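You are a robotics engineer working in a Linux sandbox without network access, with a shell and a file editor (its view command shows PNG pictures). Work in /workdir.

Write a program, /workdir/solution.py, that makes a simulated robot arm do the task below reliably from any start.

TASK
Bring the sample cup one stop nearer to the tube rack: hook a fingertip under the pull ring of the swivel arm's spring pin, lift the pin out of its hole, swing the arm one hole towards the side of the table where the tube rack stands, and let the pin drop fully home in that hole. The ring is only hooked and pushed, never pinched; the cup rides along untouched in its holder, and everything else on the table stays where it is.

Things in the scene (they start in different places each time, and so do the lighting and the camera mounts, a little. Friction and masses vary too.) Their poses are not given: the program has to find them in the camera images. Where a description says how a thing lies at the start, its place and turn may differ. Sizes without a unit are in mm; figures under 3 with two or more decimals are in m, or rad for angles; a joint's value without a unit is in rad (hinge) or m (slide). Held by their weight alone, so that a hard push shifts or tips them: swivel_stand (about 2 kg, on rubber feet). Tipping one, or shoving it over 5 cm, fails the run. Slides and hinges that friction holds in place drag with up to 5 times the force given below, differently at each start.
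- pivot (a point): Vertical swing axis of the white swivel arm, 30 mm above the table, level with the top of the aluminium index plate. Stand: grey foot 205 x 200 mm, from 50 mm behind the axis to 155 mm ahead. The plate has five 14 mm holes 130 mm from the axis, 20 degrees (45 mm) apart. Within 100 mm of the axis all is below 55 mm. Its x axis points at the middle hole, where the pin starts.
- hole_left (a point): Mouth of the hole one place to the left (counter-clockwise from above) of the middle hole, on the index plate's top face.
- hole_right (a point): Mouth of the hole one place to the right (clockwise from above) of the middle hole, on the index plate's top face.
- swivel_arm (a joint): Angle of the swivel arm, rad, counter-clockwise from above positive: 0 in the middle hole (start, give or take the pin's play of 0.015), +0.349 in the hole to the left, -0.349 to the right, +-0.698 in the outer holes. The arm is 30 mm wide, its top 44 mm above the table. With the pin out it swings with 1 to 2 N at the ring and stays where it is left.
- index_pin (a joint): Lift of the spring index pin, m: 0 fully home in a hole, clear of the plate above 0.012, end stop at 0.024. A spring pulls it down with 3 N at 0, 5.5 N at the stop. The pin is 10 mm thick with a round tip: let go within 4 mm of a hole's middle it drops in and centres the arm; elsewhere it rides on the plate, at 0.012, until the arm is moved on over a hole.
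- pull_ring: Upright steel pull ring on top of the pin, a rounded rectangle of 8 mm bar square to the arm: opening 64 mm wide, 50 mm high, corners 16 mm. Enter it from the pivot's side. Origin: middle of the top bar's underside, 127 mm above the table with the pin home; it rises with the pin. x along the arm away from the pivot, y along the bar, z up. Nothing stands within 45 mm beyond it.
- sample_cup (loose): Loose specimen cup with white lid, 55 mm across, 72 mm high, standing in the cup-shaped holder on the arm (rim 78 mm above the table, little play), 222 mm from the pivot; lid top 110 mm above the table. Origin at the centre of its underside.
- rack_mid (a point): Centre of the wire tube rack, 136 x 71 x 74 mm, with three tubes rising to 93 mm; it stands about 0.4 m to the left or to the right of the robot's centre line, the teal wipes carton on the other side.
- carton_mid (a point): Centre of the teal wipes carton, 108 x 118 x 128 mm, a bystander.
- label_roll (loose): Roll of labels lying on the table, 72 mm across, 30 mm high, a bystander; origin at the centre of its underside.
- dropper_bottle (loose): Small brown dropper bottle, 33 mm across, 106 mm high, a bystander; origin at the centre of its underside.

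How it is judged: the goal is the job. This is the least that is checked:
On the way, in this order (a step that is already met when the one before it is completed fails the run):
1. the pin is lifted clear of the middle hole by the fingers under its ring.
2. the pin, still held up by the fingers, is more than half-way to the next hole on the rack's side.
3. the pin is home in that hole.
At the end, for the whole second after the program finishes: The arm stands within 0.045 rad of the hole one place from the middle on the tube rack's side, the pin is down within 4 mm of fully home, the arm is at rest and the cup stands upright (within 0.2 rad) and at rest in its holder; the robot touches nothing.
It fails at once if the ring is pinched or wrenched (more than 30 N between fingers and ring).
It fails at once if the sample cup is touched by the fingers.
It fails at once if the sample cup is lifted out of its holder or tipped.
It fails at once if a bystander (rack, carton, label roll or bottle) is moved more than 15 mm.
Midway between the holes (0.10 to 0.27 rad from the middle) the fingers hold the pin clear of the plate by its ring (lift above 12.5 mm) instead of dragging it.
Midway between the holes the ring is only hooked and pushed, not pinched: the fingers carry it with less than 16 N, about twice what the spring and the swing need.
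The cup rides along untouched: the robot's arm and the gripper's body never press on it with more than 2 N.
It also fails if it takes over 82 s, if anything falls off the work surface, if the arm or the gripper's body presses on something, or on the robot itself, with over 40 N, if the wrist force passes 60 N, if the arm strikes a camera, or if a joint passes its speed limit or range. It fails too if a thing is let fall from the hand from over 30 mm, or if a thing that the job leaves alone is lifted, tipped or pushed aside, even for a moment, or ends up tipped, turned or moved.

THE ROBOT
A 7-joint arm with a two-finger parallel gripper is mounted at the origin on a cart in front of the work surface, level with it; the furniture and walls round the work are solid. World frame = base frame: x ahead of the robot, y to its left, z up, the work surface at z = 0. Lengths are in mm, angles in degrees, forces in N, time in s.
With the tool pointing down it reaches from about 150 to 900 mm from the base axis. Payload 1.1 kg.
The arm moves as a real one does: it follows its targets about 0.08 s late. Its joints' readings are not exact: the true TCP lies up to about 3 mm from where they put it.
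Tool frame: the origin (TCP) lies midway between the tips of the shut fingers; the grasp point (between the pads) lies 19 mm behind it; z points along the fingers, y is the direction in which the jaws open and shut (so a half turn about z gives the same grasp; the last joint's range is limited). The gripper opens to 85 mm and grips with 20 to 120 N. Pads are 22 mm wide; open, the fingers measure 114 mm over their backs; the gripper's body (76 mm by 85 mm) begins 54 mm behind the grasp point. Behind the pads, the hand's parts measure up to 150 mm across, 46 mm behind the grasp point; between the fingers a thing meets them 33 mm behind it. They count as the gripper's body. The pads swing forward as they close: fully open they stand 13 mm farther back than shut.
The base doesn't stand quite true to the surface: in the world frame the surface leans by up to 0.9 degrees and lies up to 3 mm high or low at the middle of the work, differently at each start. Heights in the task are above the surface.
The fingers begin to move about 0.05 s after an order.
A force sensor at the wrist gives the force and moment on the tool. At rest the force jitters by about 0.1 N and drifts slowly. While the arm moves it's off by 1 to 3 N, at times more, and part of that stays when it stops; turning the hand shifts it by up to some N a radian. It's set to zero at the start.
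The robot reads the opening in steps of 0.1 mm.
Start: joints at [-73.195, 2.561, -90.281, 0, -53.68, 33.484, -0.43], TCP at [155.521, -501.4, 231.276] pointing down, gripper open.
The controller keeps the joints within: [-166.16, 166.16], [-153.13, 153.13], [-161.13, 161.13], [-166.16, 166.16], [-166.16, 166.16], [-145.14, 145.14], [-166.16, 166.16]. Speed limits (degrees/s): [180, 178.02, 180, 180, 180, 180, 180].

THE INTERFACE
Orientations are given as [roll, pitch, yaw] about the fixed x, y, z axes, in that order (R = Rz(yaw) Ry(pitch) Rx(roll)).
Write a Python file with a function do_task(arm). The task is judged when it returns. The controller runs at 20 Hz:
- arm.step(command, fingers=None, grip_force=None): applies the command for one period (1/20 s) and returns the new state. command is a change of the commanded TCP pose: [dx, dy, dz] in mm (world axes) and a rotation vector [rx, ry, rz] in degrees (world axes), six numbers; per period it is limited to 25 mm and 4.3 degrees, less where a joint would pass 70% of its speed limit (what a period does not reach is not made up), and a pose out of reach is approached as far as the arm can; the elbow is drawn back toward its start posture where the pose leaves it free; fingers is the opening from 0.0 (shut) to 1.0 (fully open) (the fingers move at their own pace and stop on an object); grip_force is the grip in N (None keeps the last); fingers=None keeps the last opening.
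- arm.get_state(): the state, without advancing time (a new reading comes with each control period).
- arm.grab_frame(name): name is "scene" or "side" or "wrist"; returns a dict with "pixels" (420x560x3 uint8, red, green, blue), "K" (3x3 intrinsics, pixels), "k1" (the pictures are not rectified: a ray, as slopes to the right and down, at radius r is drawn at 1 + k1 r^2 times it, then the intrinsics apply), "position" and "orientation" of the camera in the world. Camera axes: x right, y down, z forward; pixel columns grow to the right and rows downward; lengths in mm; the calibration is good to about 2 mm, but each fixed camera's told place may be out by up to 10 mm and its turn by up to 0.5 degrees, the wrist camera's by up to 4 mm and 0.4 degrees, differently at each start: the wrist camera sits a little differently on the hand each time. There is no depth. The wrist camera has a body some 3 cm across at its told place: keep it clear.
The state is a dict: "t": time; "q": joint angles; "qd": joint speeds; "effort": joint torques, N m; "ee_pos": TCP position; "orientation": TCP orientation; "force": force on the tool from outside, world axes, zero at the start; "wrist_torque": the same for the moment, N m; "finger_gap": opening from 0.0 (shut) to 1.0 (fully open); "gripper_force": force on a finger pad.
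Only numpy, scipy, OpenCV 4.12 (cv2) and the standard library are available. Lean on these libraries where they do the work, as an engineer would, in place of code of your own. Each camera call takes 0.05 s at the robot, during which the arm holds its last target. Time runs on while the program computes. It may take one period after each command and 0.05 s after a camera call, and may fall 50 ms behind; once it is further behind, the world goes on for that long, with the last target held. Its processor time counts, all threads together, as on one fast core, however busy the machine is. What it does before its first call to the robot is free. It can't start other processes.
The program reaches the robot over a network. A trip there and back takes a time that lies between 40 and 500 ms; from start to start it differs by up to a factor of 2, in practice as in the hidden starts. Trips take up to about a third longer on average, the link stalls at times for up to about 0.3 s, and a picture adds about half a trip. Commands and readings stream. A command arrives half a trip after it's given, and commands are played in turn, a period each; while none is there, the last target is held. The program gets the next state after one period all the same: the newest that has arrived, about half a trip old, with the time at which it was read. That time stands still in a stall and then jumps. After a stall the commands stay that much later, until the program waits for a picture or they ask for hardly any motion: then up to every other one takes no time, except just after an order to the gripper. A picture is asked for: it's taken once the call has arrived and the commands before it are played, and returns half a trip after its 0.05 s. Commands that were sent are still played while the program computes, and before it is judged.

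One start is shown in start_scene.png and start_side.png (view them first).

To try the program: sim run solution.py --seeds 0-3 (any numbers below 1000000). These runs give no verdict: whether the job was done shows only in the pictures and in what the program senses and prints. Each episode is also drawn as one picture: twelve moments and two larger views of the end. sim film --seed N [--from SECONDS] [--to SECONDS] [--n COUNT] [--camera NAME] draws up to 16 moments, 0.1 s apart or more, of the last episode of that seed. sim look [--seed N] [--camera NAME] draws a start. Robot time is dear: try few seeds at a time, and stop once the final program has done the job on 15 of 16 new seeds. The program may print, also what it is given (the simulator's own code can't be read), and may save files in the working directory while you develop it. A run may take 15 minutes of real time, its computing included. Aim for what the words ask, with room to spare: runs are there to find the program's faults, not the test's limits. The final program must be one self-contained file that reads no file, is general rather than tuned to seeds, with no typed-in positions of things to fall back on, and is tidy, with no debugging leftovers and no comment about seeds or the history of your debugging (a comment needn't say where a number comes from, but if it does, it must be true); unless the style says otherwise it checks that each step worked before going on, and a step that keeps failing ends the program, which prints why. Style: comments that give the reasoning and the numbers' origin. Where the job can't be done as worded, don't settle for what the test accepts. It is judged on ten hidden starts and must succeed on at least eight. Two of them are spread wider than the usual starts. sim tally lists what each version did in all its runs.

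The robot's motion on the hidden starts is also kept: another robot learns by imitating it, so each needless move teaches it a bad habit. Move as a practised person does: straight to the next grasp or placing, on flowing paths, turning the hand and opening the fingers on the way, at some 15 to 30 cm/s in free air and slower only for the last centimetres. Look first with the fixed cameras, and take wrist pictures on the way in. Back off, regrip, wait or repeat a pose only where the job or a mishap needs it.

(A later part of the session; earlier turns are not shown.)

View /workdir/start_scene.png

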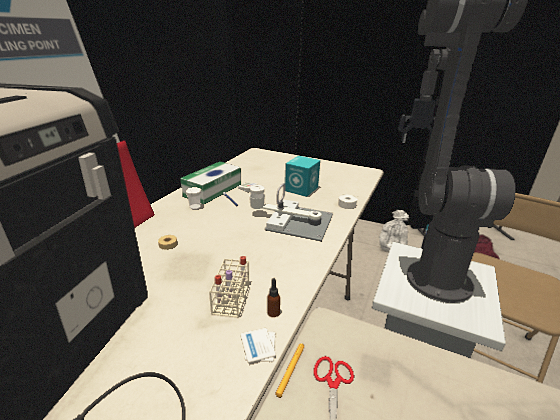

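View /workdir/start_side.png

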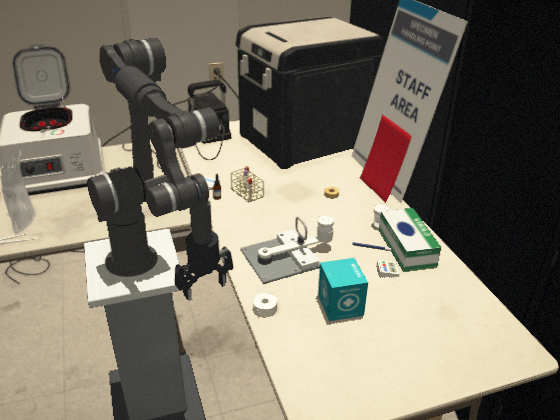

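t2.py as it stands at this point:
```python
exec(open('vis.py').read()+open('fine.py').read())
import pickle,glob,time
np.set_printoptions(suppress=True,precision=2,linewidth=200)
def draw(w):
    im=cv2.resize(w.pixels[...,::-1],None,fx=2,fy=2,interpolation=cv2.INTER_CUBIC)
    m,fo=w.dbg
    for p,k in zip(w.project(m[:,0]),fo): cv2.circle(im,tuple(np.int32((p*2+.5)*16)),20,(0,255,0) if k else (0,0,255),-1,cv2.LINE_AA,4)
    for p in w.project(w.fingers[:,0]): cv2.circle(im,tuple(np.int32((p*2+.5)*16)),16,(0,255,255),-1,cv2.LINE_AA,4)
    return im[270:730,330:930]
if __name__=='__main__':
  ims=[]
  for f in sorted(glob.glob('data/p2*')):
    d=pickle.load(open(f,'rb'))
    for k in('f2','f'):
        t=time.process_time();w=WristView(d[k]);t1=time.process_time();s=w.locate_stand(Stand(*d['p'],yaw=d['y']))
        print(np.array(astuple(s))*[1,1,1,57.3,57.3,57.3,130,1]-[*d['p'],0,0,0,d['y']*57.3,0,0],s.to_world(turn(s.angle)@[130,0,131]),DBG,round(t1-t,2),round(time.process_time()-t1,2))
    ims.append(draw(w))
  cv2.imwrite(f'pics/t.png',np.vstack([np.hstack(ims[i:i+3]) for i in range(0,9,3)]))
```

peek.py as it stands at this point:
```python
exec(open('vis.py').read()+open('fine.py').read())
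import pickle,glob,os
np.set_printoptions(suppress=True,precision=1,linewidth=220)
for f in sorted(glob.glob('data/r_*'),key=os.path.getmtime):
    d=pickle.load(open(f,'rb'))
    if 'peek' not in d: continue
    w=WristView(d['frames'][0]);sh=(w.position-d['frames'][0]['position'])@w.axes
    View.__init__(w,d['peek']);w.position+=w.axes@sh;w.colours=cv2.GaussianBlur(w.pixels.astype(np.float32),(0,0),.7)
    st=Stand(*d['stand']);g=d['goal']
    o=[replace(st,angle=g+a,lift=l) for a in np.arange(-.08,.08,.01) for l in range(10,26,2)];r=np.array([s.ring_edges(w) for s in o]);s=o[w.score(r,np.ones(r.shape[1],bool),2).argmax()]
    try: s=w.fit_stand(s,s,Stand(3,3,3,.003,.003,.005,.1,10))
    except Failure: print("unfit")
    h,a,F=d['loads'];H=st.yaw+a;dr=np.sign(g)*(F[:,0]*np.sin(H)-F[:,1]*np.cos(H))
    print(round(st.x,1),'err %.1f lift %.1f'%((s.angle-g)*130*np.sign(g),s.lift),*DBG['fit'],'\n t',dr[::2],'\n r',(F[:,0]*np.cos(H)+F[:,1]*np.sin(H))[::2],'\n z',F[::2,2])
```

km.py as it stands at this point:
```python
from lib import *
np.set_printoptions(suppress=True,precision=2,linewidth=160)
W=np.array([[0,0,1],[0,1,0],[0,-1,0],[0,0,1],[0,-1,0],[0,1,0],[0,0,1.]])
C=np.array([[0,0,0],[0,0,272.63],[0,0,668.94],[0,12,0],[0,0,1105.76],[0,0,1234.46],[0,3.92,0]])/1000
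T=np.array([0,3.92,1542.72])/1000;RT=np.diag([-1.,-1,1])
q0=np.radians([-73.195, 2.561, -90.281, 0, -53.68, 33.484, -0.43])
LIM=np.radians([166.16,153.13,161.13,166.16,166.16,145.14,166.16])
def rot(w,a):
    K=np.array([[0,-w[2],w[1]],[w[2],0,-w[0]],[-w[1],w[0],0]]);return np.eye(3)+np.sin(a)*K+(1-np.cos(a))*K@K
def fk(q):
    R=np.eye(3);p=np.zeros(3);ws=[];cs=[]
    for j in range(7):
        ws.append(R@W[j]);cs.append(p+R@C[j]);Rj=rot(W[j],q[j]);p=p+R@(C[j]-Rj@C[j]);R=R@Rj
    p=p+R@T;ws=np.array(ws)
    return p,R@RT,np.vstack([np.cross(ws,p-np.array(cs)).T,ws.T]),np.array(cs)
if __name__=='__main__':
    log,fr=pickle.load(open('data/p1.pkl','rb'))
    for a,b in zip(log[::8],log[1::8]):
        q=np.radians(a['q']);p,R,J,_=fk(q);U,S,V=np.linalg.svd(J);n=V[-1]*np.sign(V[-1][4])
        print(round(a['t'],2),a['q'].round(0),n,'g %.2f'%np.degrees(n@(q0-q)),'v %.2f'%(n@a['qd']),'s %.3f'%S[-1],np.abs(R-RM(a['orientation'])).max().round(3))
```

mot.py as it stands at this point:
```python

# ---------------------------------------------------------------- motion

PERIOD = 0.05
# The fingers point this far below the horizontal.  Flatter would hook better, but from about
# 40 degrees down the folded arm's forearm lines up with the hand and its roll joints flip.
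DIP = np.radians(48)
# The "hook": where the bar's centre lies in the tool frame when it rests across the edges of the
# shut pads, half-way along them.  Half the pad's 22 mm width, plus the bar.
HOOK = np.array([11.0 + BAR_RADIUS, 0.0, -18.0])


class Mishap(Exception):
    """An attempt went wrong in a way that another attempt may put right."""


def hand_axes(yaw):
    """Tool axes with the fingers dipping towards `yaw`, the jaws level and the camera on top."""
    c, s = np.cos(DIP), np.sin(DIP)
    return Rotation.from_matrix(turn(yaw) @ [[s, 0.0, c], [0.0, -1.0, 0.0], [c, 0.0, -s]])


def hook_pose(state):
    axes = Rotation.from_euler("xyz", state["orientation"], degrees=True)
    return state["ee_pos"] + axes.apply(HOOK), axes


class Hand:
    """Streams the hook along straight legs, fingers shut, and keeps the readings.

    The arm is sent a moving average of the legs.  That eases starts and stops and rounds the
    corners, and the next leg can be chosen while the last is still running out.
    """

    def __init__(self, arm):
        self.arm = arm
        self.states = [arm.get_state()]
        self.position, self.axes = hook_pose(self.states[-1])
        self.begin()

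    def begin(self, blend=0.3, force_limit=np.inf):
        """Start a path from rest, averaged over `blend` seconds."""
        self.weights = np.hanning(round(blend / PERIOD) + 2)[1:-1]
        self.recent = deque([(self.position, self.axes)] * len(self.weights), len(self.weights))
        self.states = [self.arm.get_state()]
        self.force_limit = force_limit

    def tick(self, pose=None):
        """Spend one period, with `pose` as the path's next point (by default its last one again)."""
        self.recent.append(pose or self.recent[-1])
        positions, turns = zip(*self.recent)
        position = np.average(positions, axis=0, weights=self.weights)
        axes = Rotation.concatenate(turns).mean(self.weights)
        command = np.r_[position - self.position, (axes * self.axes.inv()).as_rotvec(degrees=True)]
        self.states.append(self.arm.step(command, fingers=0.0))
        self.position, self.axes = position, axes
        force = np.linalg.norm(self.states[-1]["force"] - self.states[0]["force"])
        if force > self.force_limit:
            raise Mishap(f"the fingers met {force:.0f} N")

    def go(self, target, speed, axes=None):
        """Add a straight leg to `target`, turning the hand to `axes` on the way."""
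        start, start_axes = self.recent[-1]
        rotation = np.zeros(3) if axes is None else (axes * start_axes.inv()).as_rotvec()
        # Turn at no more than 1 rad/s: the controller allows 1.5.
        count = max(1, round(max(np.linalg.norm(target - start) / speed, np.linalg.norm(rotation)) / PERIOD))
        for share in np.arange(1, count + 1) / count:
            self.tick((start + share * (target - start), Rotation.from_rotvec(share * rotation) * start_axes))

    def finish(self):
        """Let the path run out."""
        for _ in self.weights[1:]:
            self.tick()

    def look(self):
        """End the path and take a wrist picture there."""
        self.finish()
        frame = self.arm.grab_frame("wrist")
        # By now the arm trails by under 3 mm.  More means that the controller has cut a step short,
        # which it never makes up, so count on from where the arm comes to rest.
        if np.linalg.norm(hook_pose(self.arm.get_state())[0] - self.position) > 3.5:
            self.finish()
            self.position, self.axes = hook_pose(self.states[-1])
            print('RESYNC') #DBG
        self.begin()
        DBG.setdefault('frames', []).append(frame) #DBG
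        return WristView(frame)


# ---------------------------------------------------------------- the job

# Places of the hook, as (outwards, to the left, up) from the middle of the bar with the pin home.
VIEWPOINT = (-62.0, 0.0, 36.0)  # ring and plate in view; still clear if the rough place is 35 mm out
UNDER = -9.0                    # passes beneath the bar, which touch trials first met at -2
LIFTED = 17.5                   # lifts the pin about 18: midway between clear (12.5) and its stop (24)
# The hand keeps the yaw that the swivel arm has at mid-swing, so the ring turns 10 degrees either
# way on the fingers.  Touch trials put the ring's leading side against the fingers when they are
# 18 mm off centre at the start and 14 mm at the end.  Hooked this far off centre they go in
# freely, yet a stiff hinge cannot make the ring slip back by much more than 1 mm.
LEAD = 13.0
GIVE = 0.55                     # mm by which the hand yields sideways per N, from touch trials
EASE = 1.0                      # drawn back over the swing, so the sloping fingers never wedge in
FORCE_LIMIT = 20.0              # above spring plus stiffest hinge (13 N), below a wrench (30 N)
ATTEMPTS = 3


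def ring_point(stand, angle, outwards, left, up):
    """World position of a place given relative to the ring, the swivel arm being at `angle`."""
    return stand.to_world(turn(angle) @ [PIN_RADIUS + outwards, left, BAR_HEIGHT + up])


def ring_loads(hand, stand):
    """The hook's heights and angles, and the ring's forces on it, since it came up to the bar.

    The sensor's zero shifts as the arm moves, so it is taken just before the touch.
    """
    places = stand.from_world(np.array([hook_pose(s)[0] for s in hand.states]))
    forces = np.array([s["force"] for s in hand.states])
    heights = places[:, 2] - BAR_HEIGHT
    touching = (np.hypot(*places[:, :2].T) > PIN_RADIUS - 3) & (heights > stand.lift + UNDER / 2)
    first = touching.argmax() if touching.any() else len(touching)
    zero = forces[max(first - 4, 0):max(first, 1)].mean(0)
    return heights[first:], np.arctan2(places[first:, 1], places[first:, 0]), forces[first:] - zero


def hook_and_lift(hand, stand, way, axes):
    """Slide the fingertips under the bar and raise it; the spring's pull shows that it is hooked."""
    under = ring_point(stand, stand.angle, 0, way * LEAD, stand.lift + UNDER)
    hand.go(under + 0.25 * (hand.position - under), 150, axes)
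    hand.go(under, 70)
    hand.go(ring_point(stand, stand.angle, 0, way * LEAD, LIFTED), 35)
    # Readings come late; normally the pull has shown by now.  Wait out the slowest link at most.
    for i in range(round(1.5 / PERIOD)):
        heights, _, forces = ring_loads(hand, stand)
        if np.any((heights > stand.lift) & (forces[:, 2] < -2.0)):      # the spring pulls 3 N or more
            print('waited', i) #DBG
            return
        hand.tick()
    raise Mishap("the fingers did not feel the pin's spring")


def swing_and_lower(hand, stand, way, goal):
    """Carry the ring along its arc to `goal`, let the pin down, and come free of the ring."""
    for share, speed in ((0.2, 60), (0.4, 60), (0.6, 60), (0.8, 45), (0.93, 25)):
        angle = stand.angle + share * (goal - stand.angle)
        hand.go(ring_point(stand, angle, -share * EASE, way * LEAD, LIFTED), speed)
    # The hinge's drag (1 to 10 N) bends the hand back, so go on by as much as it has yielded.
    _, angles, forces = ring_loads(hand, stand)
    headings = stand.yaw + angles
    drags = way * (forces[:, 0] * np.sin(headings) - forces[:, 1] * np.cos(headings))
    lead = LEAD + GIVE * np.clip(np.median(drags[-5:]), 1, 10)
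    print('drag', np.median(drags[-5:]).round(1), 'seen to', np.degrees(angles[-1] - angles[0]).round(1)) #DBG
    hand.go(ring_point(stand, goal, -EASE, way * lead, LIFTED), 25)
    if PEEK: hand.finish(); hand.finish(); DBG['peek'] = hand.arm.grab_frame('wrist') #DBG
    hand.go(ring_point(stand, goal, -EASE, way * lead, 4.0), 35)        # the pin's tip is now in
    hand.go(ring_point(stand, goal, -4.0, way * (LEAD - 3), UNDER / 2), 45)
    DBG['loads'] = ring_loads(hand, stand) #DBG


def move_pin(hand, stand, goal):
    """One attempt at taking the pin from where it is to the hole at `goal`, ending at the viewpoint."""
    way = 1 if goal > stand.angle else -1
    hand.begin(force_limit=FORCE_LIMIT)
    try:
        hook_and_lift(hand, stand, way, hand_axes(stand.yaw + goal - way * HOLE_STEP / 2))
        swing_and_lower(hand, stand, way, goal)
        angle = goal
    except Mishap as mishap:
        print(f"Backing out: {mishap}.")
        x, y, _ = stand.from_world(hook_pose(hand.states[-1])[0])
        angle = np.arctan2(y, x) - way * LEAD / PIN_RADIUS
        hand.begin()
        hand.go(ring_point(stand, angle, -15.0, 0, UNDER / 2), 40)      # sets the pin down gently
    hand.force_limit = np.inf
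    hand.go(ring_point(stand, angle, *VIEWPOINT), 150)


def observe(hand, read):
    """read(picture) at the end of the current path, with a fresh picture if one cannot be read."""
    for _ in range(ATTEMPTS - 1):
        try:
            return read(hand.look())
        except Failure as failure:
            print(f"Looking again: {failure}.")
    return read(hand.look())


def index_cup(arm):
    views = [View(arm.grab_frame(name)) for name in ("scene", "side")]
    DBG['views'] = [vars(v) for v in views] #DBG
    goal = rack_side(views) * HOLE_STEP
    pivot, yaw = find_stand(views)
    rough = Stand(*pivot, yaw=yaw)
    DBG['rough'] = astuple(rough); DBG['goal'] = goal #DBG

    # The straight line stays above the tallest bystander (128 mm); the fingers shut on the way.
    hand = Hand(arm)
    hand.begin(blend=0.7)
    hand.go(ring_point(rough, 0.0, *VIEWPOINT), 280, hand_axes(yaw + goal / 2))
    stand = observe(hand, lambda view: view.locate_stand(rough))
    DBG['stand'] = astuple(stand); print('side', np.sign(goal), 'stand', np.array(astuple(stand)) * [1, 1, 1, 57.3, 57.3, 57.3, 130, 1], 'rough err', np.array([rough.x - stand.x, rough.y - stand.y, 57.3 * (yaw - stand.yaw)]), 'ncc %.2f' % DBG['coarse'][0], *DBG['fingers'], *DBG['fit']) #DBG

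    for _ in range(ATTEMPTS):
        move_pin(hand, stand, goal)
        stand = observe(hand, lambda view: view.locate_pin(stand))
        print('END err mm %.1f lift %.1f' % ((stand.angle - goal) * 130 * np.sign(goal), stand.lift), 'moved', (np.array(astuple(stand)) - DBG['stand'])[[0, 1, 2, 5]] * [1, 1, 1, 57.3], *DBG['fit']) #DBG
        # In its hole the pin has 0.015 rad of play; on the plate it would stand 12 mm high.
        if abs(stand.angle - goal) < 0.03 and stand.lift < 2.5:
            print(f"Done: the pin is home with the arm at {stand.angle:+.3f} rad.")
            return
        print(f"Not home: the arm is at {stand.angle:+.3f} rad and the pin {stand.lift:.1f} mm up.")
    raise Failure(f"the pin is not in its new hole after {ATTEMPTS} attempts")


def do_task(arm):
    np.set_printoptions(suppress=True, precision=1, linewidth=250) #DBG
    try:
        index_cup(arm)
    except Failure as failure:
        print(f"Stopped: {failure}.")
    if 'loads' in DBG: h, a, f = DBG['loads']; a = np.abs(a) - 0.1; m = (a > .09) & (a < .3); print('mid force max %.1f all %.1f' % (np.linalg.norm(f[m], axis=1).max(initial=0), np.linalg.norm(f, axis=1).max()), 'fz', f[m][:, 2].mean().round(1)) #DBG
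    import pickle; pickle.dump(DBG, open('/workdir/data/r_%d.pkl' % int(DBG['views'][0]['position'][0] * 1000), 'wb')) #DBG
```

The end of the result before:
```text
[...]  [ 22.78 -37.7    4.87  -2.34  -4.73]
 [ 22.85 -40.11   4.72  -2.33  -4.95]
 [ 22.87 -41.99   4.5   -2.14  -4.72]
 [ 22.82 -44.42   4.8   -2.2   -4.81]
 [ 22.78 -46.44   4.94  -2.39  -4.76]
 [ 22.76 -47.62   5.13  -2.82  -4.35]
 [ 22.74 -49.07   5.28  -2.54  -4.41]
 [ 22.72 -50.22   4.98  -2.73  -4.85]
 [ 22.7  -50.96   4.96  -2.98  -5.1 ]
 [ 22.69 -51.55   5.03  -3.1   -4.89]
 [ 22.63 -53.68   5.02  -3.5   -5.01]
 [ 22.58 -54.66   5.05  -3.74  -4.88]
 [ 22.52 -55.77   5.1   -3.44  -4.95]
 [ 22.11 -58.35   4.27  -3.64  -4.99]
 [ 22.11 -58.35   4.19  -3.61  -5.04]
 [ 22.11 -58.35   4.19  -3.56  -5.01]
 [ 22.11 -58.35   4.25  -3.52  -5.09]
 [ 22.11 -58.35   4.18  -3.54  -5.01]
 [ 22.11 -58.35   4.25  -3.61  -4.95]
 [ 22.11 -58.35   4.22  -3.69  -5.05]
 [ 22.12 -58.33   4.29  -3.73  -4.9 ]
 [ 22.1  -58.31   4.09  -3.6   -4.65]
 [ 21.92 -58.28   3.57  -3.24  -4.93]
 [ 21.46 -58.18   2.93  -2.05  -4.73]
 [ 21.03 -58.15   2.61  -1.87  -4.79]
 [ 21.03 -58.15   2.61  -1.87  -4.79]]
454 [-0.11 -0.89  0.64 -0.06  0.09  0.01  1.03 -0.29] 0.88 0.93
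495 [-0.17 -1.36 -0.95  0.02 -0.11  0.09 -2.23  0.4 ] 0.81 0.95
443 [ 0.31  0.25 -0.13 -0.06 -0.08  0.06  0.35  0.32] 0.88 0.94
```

```bash
cd /workdir; python3 - <<'E'
import pickle,glob
for f in sorted(glob.glob('data/r_*')):
    d=pickle.load(open(f,'rb'));print(round(d['stand'][0]),d['loads'][0].max())
s=open('mot.py').read()
s=s.replace('''        command = np.r_[position - self.position, (axes * self.axes.inv()).as_rotvec(degrees=True)]
''','''        tcp_step = (position - axes.apply(HOOK)) - (self.position - self.axes.apply(HOOK))
        command = np.r_[tcp_step, (axes * self.axes.inv()).as_rotvec(degrees=True)]
''').replace('''        self.position, self.axes = position, axes
''','''        self.position, self.axes = position, axes
        DBG.setdefault('log', []).append((position, hook_pose(self.states[-1])[0], self.states[-1])) #DBG
''');open('mot.py','w').write(s)
E
cat > lg.py <<'E'
from t2 import *
import sys
np.set_printoptions(precision=1)
for f in sorted(glob.glob('data/r_*')):
    d=pickle.load(open(f,'rb'));st=Stand(*d['stand'])
    if len(sys.argv)>1 and abs(st.x-float(sys.argv[1]))>.06: continue
    for c,m,s in d['log'][55::2]: print('%.2f'%s['t'],st.from_world(c)-[130,0,131],st.from_world(m)-[130,0,131],s['force']@st.axes(),s['q'].round())
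E
rm data/r_*;(cat vis.py fine.py mot.py; echo PEEK=1) > dev.py; sim run dev.py --seeds 2 | grep -v -e drawn -e printed; python3 peek.py; python3 lg.py
```

```text
503 18.6668008328856
441 20.836879966316246
427 22.87281222411474
454 19.0509584142647
495 20.79075928389443
443 18.978617914663545
seed 2: ran (11.94 s, 0.23 s of it while the program computed)
  peaks (forces smoothed over 0.04 s; joint_speed as a share of its limit): {'wrist_N': 9.52, 'joint_speed': 0.38}
    side -1.0 stand [426.8 -27.2   0.9   0.4  -0.2 -13.7   0.2   0. ] rough err [-5.  23.3 -1.3] ncc 0.68 [-3.6  1.9 -2.4] 0.83 0.74 0.96
    waited 4
    drag 5.7 seen to -7.5
    END err mm -2.2 lift 0.1 moved [ 1.1 -2.   0.2 -0.4] 0.72 0.97
    Done: the pin is home with the arm at -0.333 rad.
    mid force max 8.2 all 10.0 fz -5.1
1 run
426.8 err -3.4 lift 24.0 0.6 0.99 
 t [-0.4  0.4  0.4 -0.6 -1.  -0.8 -1.   1.1  5.3  5.9  5.7  5.4  5.6  5.4  4.6  4.7  5.4  5.   5.   4.2  4.3  4.3  4.3  3.8  3.3  3.6] 
 r [-0.7 -1.  -0.9 -1.5 -1.4 -2.  -2.9 -3.4 -4.5 -4.5 -3.7 -3.1 -2.9 -3.  -3.3 -2.8 -2.8 -3.  -3.4 -3.5 -3.4 -3.4 -3.4 -3.5 -1.5 -1.8] 
 z [ 0.1 -3.8 -4.  -4.4 -4.7 -5.  -4.9 -5.1 -5.7 -5.5 -4.5 -5.  -4.8 -5.1 -5.3 -5.3 -4.9 -5.1 -5.6 -5.  -5.1 -5.2 -5.1 -5.  -4.5 -4.2]
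3.73 [-71.7  21.   34.7] [-82.6  -7.8  43.4] [-0.3 -0.2 -0.1] [  16.  -30. -139.  -37.  -39.    6.   64.]
4.52 [-70.   20.2  33.7] [-71.8  20.9  35. ] [-0.1  0.3  0.5] [  21.  -26. -139.  -44.  -37.    7.   72.]
4.62 [-62.4  16.6  29.1] [-71.7  20.8  34.9] [0.  0.3 0.5] [  21.  -26. -139.  -44.  -37.    7.   72.]
4.72 [-50.8  11.1  22. ] [-71.7  20.8  34.8] [0.1 0.3 0.5] [  21.  -26. -139.  -44.  -37.    7.   72.]
4.83 [-38.8   5.5  14.7] [-71.8  20.8  34.6] [0.1 0.6 0.5] [  21.  -26. -139.  -44.  -37.    7.   72.]
4.91 [-27.   -0.1   7.5] [-71.3  20.   32.9] [-0.4  0.5  0.5] [  21.  -26. -139.  -44.  -37.    7.   72.]
5.02 [-17.3  -4.7   1.5] [-65.5  16.8  27.8] [-1.3  0.3 -0.4] [  20.  -24. -139.  -44.  -36.    6.   72.]
5.12 [-10.4  -7.9  -2.6] [-55.   12.   22.1] [-0.3 -0.4 -0.1] [  18.  -22. -138.  -45.  -35.    4.   71.]
5.22 [ -4.6 -10.6  -6.1] [-43.2   6.2  15. ] [ 0.   0.3 -0.5] [  15.  -20. -138.  -45.  -34.    3.   71.]
5.30 [ -0.8 -12.4  -7.1] [-34.4   1.5   9.2] [-0.5  0.5 -0.7] [  14.  -18. -137.  -46.  -33.    2.   70.]
5.42 [  0.  -12.8  -4.6] [-22.   -5.    0.9] [-0.9  0.7  0. ] [  11.  -16. -136.  -47.  -32.    0.   70.]
5.49 [  0.  -12.8  -1. ] [-16.   -8.1  -3. ] [-0.7  0.1 -0.2] [  10.  -14. -136.  -47.  -31.   -0.   70.]
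5.62 [  0.  -12.8   2.5] [ -7.  -10.9  -6.7] [-0.3  0.4  0.3] [   9.  -13. -135.  -48.  -30.   -1.   70.]
5.69 [  0.  -12.8   6. ] [ -3.5 -12.1  -7.7] [ 0.3  0.4 -0.3] [   9.  -12. -135.  -49.  -30.   -1.   70.]
5.83 [  0.  -12.8   9.6] [  0.4 -12.8  -5.8] [-0.1 -0.   0.2] [   8.  -12. -135.  -49.  -30.   -2.   70.]
5.92 [  0.  -12.8  13.1] [  0.2 -12.2  -3.8] [-0.5 -0.3  0.1] [   8.  -12. -134.  -48.  -30.   -2.   69.]
6.01 [  0.  -12.8  16.1] [ -0.5 -12.7  -1.1] [-0.8  0.5 -3.8] [   8.  -12. -134.  -47.  -31.   -2.   68.]
6.11 [  0.  -12.8  17.4] [ -0.7 -12.8   2.7] [-0.7  0.5 -4. ] [   8.  -13. -134.  -46.  -31.   -2.   67.]
6.22 [ -0.1 -13.7  17.5] [ -0.5 -12.7   7.5] [-1.4 -0.4 -4.3] [   8.  -13. -134.  -45.  -32.   -2.   66.]
6.32 [ -0.7 -17.5  17.5] [ -0.5 -12.7  11.1] [-1.4 -0.8 -4.7] [   8.  -14. -133.  -44.  -32.   -2.   65.]
6.42 [ -1.8 -23.4  17.5] [ -0.4 -12.8  14.9] [-2.  -0.6 -5. ] [   8.  -14. -133.  -44.  -33.   -2.   64.]
6.52 [ -3.2 -29.3  17.5] [ -0.3 -12.8  17. ] [-2.8 -0.7 -4.9] [   8.  -14. -133.  -43.  -33.   -1.   64.]
6.62 [ -4.8 -35.1  17.5] [ -0.3 -13.2  17.6] [-3.1  1.5 -5.1] [   8.  -14. -133.  -43.  -33.   -1.   63.]
6.68 [ -6.5 -40.4  17.5] [ -0.2 -13.9  17.9] [-3.8  5.8 -5.7] [   8.  -14. -133.  -43.  -33.   -2.   63.]
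6.80 [ -8.1 -44.8  17.5] [  0.6 -17.6  19.9] [-3.5  6.4 -5.5] [   7.  -15. -133.  -42.  -33.   -2.   62.]
6.92 [ -9.5 -48.3  17.5] [  0.6 -24.5  21.9] [-2.5  6.3 -4.5] [   6.  -15. -133.  -41.  -33.   -3.   60.]
7.01 [-10.6 -50.8  17.5] [ -0.5 -29.6  22.1] [-1.6  6.  -5.1] [   6.  -16. -133.  -40.  -33.   -3.   59.]
7.11 [-11.6 -53.   17.5] [ -2.  -35.2  22.3] [-1.2  6.3 -4.8] [   5.  -16. -134.  -40.  -34.   -4.   58.]
7.22 [-12.6 -55.2  17.5] [ -3.8 -40.9  22.5] [-1.1  6.1 -5.1] [   4.  -17. -134.  -39.  -34.   -4.   56.]
7.32 [-13.5 -57.5  17.5] [ -5.2 -44.5  22.5] [-1.5  5.4 -5.3] [   3.  -17. -134.  -38.  -34.   -5.   55.]
7.42 [-14.2 -58.9  17.5] [ -6.5 -47.8  22.5] [-0.8  5.4 -5.4] [   3.  -17. -134.  -38.  -34.   -5.   54.]
7.53 [-14.3 -59.3  17.5] [ -7.4 -50.   22.5] [-0.4  6.1 -5. ] [   2.  -18. -134.  -37.  -34.   -5.   54.]
7.62 [-14.3 -59.3  17.5] [ -8.4 -52.1  22.5] [-0.6  5.8 -5.1] [   2.  -18. -134.  -37.  -34.   -5.   53.]
7.72 [-14.3 -59.3  17.5] [ -9.3 -54.2  22.5] [-0.9  6.  -5.7] [   2.  -18. -135.  -36.  -34.   -6.   52.]
8.38 [-14.3 -59.3  17.4] [-11.2 -57.8  22.1] [-1.2  5.4 -5.1] [   1.  -18. -135.  -36.  -34.   -6.   51.]
8.48 [-14.3 -59.3  16.2] [-11.2 -57.8  22.1] [-1.1  5.4 -5.2] [   1.  -18. -135.  -36.  -34.   -6.   51.]
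8.59 [-14.3 -59.3  13.3] [-11.2 -57.8  22.1] [-1.   5.4 -5.2] [   1.  -18. -135.  -36.  -34.   -6.   51.]
8.67 [-14.3 -59.3   9.9] [-11.2 -57.8  22.1] [-1.1  5.4 -5.1] [   1.  -18. -135.  -36.  -34.   -6.   51.]
8.78 [-14.3 -59.2   6.5] [-11.1 -57.7  22.1] [-1.4  5.  -5.1] [   1.  -18. -135.  -36.  -34.   -6.   51.]
8.89 [-14.4 -58.2   3.1] [-11.5 -57.5  21. ] [ 0.3  3.6 -4.6] [   1.  -18. -135.  -36.  -34.   -6.   51.]
8.99 [-14.7 -55.9  -0.2] [-12.  -57.8  19. ] [ 0.1  4.1 -4.2] [   1.  -18. -135.  -36.  -34.   -6.   52.]
9.09 [-16.3 -52.7  -2. ] [-12.3 -58.1  15.1] [ 0.8  4.5 -4.2] [   1.  -18. -136.  -37.  -33.   -6.   53.]
9.16 [-22.9 -48.    1.9] [-12.7 -58.3  11.9] [ 1.4  4.2 -4.3] [   1.  -18. -136.  -38.  -33.   -6.   53.]
9.29 [-32.9 -42.3   9.7] [-13.5 -59.4   5.7] [ 1.4  3.7 -3.2] [   1.  -17. -136.  -39.  -32.   -5.   55.]
9.38 [-43.1 -36.4  17.8] [-14.2 -59.1   2.2] [ 0.2  0.9 -1.3] [   1.  -17. -137.  -40.  -31.   -5.   56.]
9.47 [-53.3 -30.6  25.9] [-15.3 -56.9  -0.9] [ 0.5  0.1 -0.1] [   2.  -17. -137.  -41.  -31.   -5.   58.]
9.59 [-62.1 -25.5  32.8] [-20.5 -50.6  -1.8] [ 0.7 -0.3 -1. ] [   3.  -17. -138.  -41.  -31.   -4.   58.]
9.62 [-65.8 -23.4  35.8] [-22.3 -49.3  -0.6] [ 0.3 -0.3 -0.9] [   3.  -18. -138.  -41.  -31.   -4.   58.]
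```

```bash
cd /workdir; cat > lq.py <<'E'
from t2 import *
import km
d=pickle.load(open(sorted(glob.glob('data/r_*'))[0],'rb'));st=Stand(*d['stand'])
for c,m,s in d['log'][72:]: print('%.2f'%s['t'],(st.from_world(m)-[130,0,131]).round(1),s['q'],s['effort'][3:], s['force'].round(1))
q=np.radians(d['log'][122][2]['q']);print((st.axes().T@km.fk(q)[2][:3])*17.45)
E
python3 lq.py
```

```text
5.28 [-37.3   3.   11.1] [  14.19  -18.84 -137.33  -45.72  -33.5     2.06   70.28] [-3.94  2.54 -1.44 -0.31] [0.3 0.5 0.4]
5.30 [-34.4   1.5   9.2] [  13.65  -18.23 -137.17  -45.92  -33.19    1.69   70.17] [-3.94  2.43 -1.57 -0.25] [-0.4  0.6 -0.7]
5.38 [-26.1  -2.9   3.7] [  12.15  -16.5  -136.69  -46.55  -32.33    0.68   69.96] [-3.7   2.43 -1.44 -0.21] [-0.4  0.9 -0.5]
5.42 [-22.   -5.    0.9] [  11.45  -15.64 -136.44  -46.89  -31.91    0.22   69.91] [-3.57  2.43 -1.46 -0.21] [-0.7  0.9  0. ]
5.47 [-17.2  -7.5  -2.3] [  10.65  -14.61 -136.13  -47.34  -31.42   -0.29   69.91] [-3.63  2.36 -1.42 -0.22] [-0.  -0.3 -0.4]
5.49 [-16.   -8.1  -3. ] [  10.46  -14.35 -136.05  -47.47  -31.29   -0.41   69.91] [-3.61  2.44 -1.47 -0.1 ] [-0.6  0.3 -0.2]
5.58 [-10.3 -10.   -5.6] [   9.67  -13.28 -135.67  -48.04  -30.72   -0.93   70.02] [-3.56  2.24 -1.56  0.25] [-0.7  1.   0.3]
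5.62 [ -7.  -10.9  -6.7] [   9.27  -12.72 -135.44  -48.37  -30.42   -1.19   70.13] [-3.38  2.18 -1.46  0.26] [-0.2  0.4  0.3]
5.67 [ -4.2 -11.8  -7.5] [   8.92  -12.25 -135.22  -48.61  -30.2    -1.4    70.16] [-2.81  2.12 -1.58  0.2 ] [ 0.4  0.  -0.3]
5.69 [ -3.5 -12.1  -7.7] [   8.82  -12.12 -135.15  -48.65  -30.15   -1.46   70.16] [-2.83  2.08 -1.45  0.09] [ 0.4  0.3 -0.2]
5.74 [ -1.7 -12.9  -7.7] [   8.59  -11.86 -134.96  -48.68  -30.09   -1.59   70.07] [-1.48  2.09 -1.46 -0.22] [ 0.3 -0.2 -0.1]
5.83 [  0.4 -12.8  -5.8] [   8.43  -11.8  -134.71  -48.52  -30.09   -1.68   69.52] [ 1.04 -0.33 -1.44 -0.26] [-0.2 -0.   0.2]
5.88 [  0.6 -12.1  -5. ] [   8.43  -11.86 -134.57  -48.09  -30.19   -1.71   69.07] [ 0.08 -0.64 -1.48 -0.29] [0.2 0.  0.1]
5.92 [  0.2 -12.2  -3.8] [   8.43  -12.01 -134.43  -47.57  -30.43   -1.71   68.58] [-0.43 -0.32 -1.44 -0.26] [-0.6 -0.1  0.1]
5.97 [ -0.1 -12.5  -2.2] [   8.43  -12.23 -134.32  -47.07  -30.69   -1.71   68.09] [-0.8   0.08 -1.24 -0.21] [-0.6  1.1 -3.6]
6.01 [ -0.5 -12.7  -1.1] [   8.43  -12.38 -134.25  -46.75  -30.86   -1.71   67.77] [-0.88  0.2  -1.24 -0.27] [-0.6  0.7 -3.8]
6.03 [ -0.6 -12.7  -0.3] [   8.43  -12.49 -134.2   -46.52  -30.98   -1.71   67.53] [-0.95  0.26 -1.2  -0.2 ] [-0.8  1.1 -3.2]
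6.11 [ -0.7 -12.8   2.7] [   8.43  -12.83 -134.01  -45.89  -31.32   -1.71   66.82] [-0.84  0.32 -0.96 -0.32] [-0.5  0.6 -4. ]
6.17 [ -0.6 -12.7   5.2] [   8.43  -13.08 -133.85  -45.42  -31.58   -1.7    66.28] [-0.88  0.62 -0.69 -0.18] [-1.   0.3 -4. ]
6.22 [ -0.5 -12.7   7.5] [   8.43  -13.32 -133.68  -44.96  -31.84   -1.7    65.75] [-0.98  0.71 -0.28 -0.3 ] [-1.4 -0.  -4.3]
6.28 [ -0.5 -12.7   9.5] [   8.43  -13.52 -133.54  -44.57  -32.05   -1.69   65.31] [-0.96  1.08 -0.23 -0.14] [-1.5 -1.1 -4.7]
6.32 [ -0.5 -12.7  11.1] [   8.43  -13.68 -133.43  -44.26  -32.21   -1.65   64.94] [-0.96  1.14 -0.26 -0.28] [-1.5 -0.4 -4.7]
6.36 [ -0.5 -12.7  12.6] [   8.42  -13.83 -133.31  -43.95  -32.36   -1.6    64.58] [-1.16  1.14 -0.32 -0.2 ] [-1.9  0.1 -5. ]
6.42 [ -0.4 -12.8  14.9] [   8.41  -14.05 -133.13  -43.51  -32.58   -1.54   64.09] [-1.36  1.22 -0.42 -0.23] [-2.  -0.1 -5. ]
6.47 [ -0.3 -12.8  16.3] [   8.4   -14.18 -133.03  -43.27  -32.7    -1.5    63.82] [-1.67  1.35 -0.35 -0.16] [-2.4  0.4 -4.7]
6.52 [ -0.3 -12.8  17. ] [   8.39  -14.25 -132.98  -43.14  -32.76   -1.48   63.67] [-1.6   1.41 -0.45 -0.3 ] [-2.9  0.  -4.9]
6.58 [ -0.3 -12.9  17.5] [   8.38  -14.3  -132.95  -43.06  -32.81   -1.47   63.54] [-1.37  1.32 -0.61 -0.24] [-2.8  0.6 -5.2]
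6.62 [ -0.3 -13.2  17.6] [   8.33  -14.32 -132.95  -43.    -32.81   -1.48   63.4 ] [-1.29  0.93 -1.13 -0.21] [-2.6  2.2 -5.1]
6.63 [ -0.3 -13.3  17.6] [   8.31  -14.33 -132.95  -42.98  -32.81   -1.48   63.37] [-1.21  0.94 -1.14 -0.21] [-2.6  2.8 -5.1]
6.68 [ -0.2 -13.9  17.9] [   8.18  -14.38 -132.95  -42.83  -32.8    -1.54   63.09] [-1.54  0.17 -1.47 -0.15] [-2.3  6.5 -5.7]
6.78 [  0.4 -16.5  19.3] [   7.63  -14.63 -132.95  -42.28  -32.87   -1.94   62.19] [-2.19 -0.12 -1.62 -0.1 ] [-3.3  7.5 -5.6]
6.80 [  0.6 -17.6  19.9] [   7.43  -14.72 -132.95  -42.1   -32.92   -2.08   61.88] [-2.15 -0.22 -1.58 -0.18] [-1.9  7.1 -5.5]
6.86 [  1.  -20.7  21.2] [   6.91  -14.97 -132.99  -41.69  -33.02   -2.45   61.11] [-1.8  -0.35 -1.35 -0.13] [-1.4  6.9 -4.7]
6.92 [  0.6 -24.5  21.9] [   6.31  -15.27 -133.11  -41.17  -33.15   -2.87   60.17] [-1.71 -0.43 -1.3  -0.23] [-0.9  6.7 -4.5]
6.97 [  0.  -27.5  22. ] [   5.85  -15.5  -133.23  -40.77  -33.27   -3.17   59.46] [-1.77 -0.37 -1.34 -0.2 ] [-0.9  6.  -5.3]
7.01 [ -0.5 -29.6  22.1] [   5.55  -15.66 -133.31  -40.49  -33.35   -3.37   58.98] [-1.64 -0.41 -1.29 -0.28] [-0.2  6.2 -5. ]
7.06 [ -1.2 -32.5  22.2] [   5.11  -15.9  -133.44  -40.08  -33.47   -3.66   58.26] [-1.72 -0.54 -1.3  -0.21] [-0.2  6.4 -5.1]
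7.11 [ -2.  -35.2  22.3] [   4.69  -16.13 -133.56  -39.66  -33.58   -3.94   57.57] [-1.76 -0.48 -1.15 -0.25] [ 0.4  6.4 -4.8]
7.17 [ -3.  -38.6  22.4] [   4.18  -16.43 -133.72  -39.14  -33.73   -4.28   56.71] [-1.71 -0.35 -1.22 -0.24] [ 0.8  6.2 -5.2]
7.22 [ -3.8 -40.9  22.5] [   3.83  -16.64 -133.83  -38.78  -33.83   -4.5    56.1 ] [-1.79 -0.45 -1.29 -0.18] [ 0.4  6.2 -5.1]
7.28 [ -4.6 -43.   22.5] [   3.51  -16.84 -133.93  -38.44  -33.92   -4.69   55.55] [-1.82 -0.34 -1.21 -0.14] [ 0.6  5.4 -4.5]
7.32 [ -5.2 -44.5  22.5] [   3.27  -16.99 -134.01  -38.18  -33.99   -4.84   55.13] [-1.8  -0.26 -1.4  -0.19] [-0.1  5.7 -5.3]
7.37 [ -5.8 -46.2  22.5] [   3.01  -17.14 -134.1   -37.91  -34.05   -4.97   54.69] [-1.82 -0.22 -1.45 -0.18] [ 0.3  6.2 -5.1]
7.42 [ -6.5 -47.8  22.5] [   2.77  -17.3  -134.19  -37.63  -34.11   -5.1    54.25] [-1.71 -0.2  -1.44 -0.21] [ 0.5  5.4 -5.3]
7.47 [ -7.  -48.9  22.5] [   2.59  -17.42 -134.26  -37.43  -34.15   -5.2    53.9 ] [-1.64 -0.24 -1.39 -0.3 ] [ 0.8  5.7 -5.2]
7.53 [ -7.4 -50.   22.5] [   2.41  -17.54 -134.32  -37.22  -34.18   -5.29   53.57] [-1.66 -0.34 -1.31 -0.33] [ 1.   6.1 -4.9]
7.57 [ -7.8 -50.8  22.5] [   2.26  -17.64 -134.37  -37.05  -34.21   -5.37   53.29] [-1.71 -0.17 -1.38 -0.2 ] [ 0.8  5.9 -5. ]
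7.62 [ -8.4 -52.1  22.5] [   2.05  -17.77 -134.45  -36.8   -34.25   -5.48   52.89] [-1.72 -0.19 -1.39 -0.19] [ 0.8  5.9 -5. ]
7.67 [ -8.9 -53.3  22.5] [   1.86  -17.89 -134.51  -36.58  -34.29   -5.57   52.54] [-1.65 -0.16 -1.47 -0.27] [ 0.9  5.9 -5.2]
7.72 [ -9.3 -54.2  22.5] [   1.7   -17.99 -134.57  -36.39  -34.32   -5.64   52.25] [-1.76 -0.14 -1.53 -0.2 ] [ 0.5  6.1 -5.6]
7.78 [ -9.9 -55.5  22.4] [   1.49  -18.11 -134.64  -36.15  -34.36   -5.73   51.88] [-1.95 -0.09 -1.41 -0.21] [ 0.1  6.6 -5.5]
8.38 [-11.2 -57.8  22.1] [   1.14  -18.36 -134.82  -35.79  -34.33   -5.78   51.28] [-1.65  2.66  0.17 -0.23] [ 0.2  5.5 -5. ]
8.43 [-11.2 -57.8  22.1] [   1.14  -18.36 -134.82  -35.79  -34.33   -5.78   51.28] [-1.64  2.87  0.17 -0.16] [ 0.3  5.6 -5. ]
8.48 [-11.2 -57.8  22.1] [   1.14  -18.36 -134.82  -35.79  -34.33   -5.78   51.28] [-1.69  2.89  0.1  -0.25] [ 0.3  5.6 -5.1]
8.53 [-11.2 -57.8  22.1] [   1.14  -18.36 -134.82  -35.79  -34.33   -5.78   51.28] [-1.69  2.81  0.19 -0.2 ] [ 0.2  5.6 -5. ]
8.59 [-11.2 -57.8  22.1] [   1.14  -18.36 -134.82  -35.79  -34.33   -5.78   51.28] [-1.65  2.79  0.14 -0.21] [ 0.3  5.6 -5.2]
8.62 [-11.2 -57.8  22.1] [   1.14  -18.36 -134.82  -35.79  -34.33   -5.78   51.28] [-1.64  2.81  0.19 -0.29] [ 0.3  5.5 -5.1]
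8.67 [-11.2 -57.8  22.1] [   1.14  -18.36 -134.82  -35.79  -34.33   -5.78   51.28] [-1.69  2.69  0.19 -0.17] [ 0.3  5.5 -5.1]
8.70 [-11.2 -57.8  22.1] [   1.14  -18.36 -134.82  -35.79  -34.33   -5.78   51.28] [-1.71  2.76  0.11 -0.16] [ 0.3  5.6 -5.1]
8.78 [-11.1 -57.7  22.1] [   1.14  -18.36 -134.82  -35.79  -34.31   -5.78   51.28] [-1.92  3.02  0.45 -0.12] [-0.1  5.2 -5. ]
8.81 [-11.1 -57.7  22. ] [   1.14  -18.36 -134.83  -35.79  -34.28   -5.76   51.28] [-2.2   3.12  0.32 -0.06] [ 0.1  4.8 -5. ]
8.89 [-11.5 -57.5  21. ] [   1.11  -18.36 -134.96  -35.79  -34.06   -5.66   51.43] [-5.18  2.96  0.32  0.28] [ 1.1  3.5 -4.5]
8.94 [-11.9 -57.6  20. ] [   1.1   -18.36 -135.12  -35.95  -33.86   -5.61   51.69] [-5.37  2.9   0.31  0.3 ] [ 1.3  3.4 -5. ]
8.99 [-12.  -57.8  19. ] [   1.09  -18.33 -135.32  -36.31  -33.61   -5.59   52.04] [-4.78  2.68  0.52  0.26] [ 1.1  4.  -4.2]
9.00 [-12.  -57.8  18.8] [   1.09  -18.31 -135.35  -36.37  -33.56   -5.59   52.1 ] [-4.79  2.69  0.56  0.18] [ 1.   4.2 -4.2]
9.09 [-12.3 -58.1  15.1] [   1.09  -18.03 -135.72  -37.13  -33.03   -5.56   52.85] [-4.57  2.21  0.76  0.24] [ 1.8  4.2 -4.1]
9.14 [-12.6 -58.3  12.7] [   1.09  -17.83 -135.91  -37.54  -32.76   -5.54   53.28] [-4.64  2.15  0.89  0.29] [ 2.6  3.9 -4. ]
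9.16 [-12.7 -58.3  11.9] [   1.09  -17.76 -135.97  -37.67  -32.67   -5.53   53.43] [-4.6   2.05  0.97  0.26] [ 2.3  3.8 -4.3]
9.23 [-13.1 -58.8   8.4] [   1.09  -17.44 -136.23  -38.33  -32.26   -5.45   54.17] [-4.54  1.98  1.04  0.24] [ 2.3  4.3 -3.4]
9.29 [-13.5 -59.4   5.7] [   1.12  -17.21 -136.44  -38.92  -31.94   -5.3    54.89] [-4.53  2.19  0.88  0.25] [ 2.3  3.3 -3.1]
9.32 [-13.7 -59.4   4.7] [   1.17  -17.11 -136.54  -39.2   -31.79   -5.23   55.24] [-4.55  2.18  0.95  0.27] [ 1.7  2.6 -2.7]
9.38 [-14.2 -59.1   2.2] [   1.37  -16.9  -136.75  -39.94  -31.46   -4.97   56.16] [-3.93  2.87  0.34  0.19] [ 0.5  0.8 -1.3]
9.44 [-15.  -57.8  -0.3] [   1.71  -16.7  -137.01  -40.8   -31.12   -4.66   57.23] [-3.02  2.83  0.29  0.23] [ 0.5 -0.1  0.1]
9.47 [-15.3 -56.9  -0.9] [   1.88  -16.68 -137.11  -41.07  -31.     -4.56   57.59] [-2.68  2.69  0.42  0.21] [ 0.5  0.  -0. ]
9.53 [-17.5 -53.9  -2.6] [   2.44  -16.79 -137.38  -41.45  -30.92   -4.21   58.26] [-2.17  1.37  0.34  0.28] [ 0.3 -0.5 -0.8]
9.59 [-20.5 -50.6  -1.8] [   3.09  -17.34 -137.67  -41.45  -31.05   -3.82   58.47] [ 1.   -0.54  0.66  0.21] [ 0.6 -0.5 -1. ]
9.62 [-22.3 -49.3  -0.6] [   3.43  -17.77 -137.8   -41.37  -31.27   -3.63   58.48] [ 1.11 -0.38  0.51  0.32] [ 0.2 -0.4 -0.9]
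9.62 [-22.3 -49.3  -0.6] [   3.43  -17.77 -137.8   -41.37  -31.27   -3.63   58.48] [ 1.11 -0.38  0.51  0.32] [ 0.2 -0.4 -0.9]
9.73 [-33.2 -42.4   9. ] [   5.36  -20.62 -138.43  -40.26  -32.8    -2.46   58.38] [-0.39  0.16  0.48 -0.19] [ 0.5 -0.7 -0.3]
[[-0.31 -2.42  8.78 -1.83  4.61 -3.15  0.  ]
 [ 9.45 -0.71  2.44  2.62  5.28 -3.75 -0.  ]
 [-0.06 -9.19 11.3  -2.14  2.98 -2.22  0.  ]]
```

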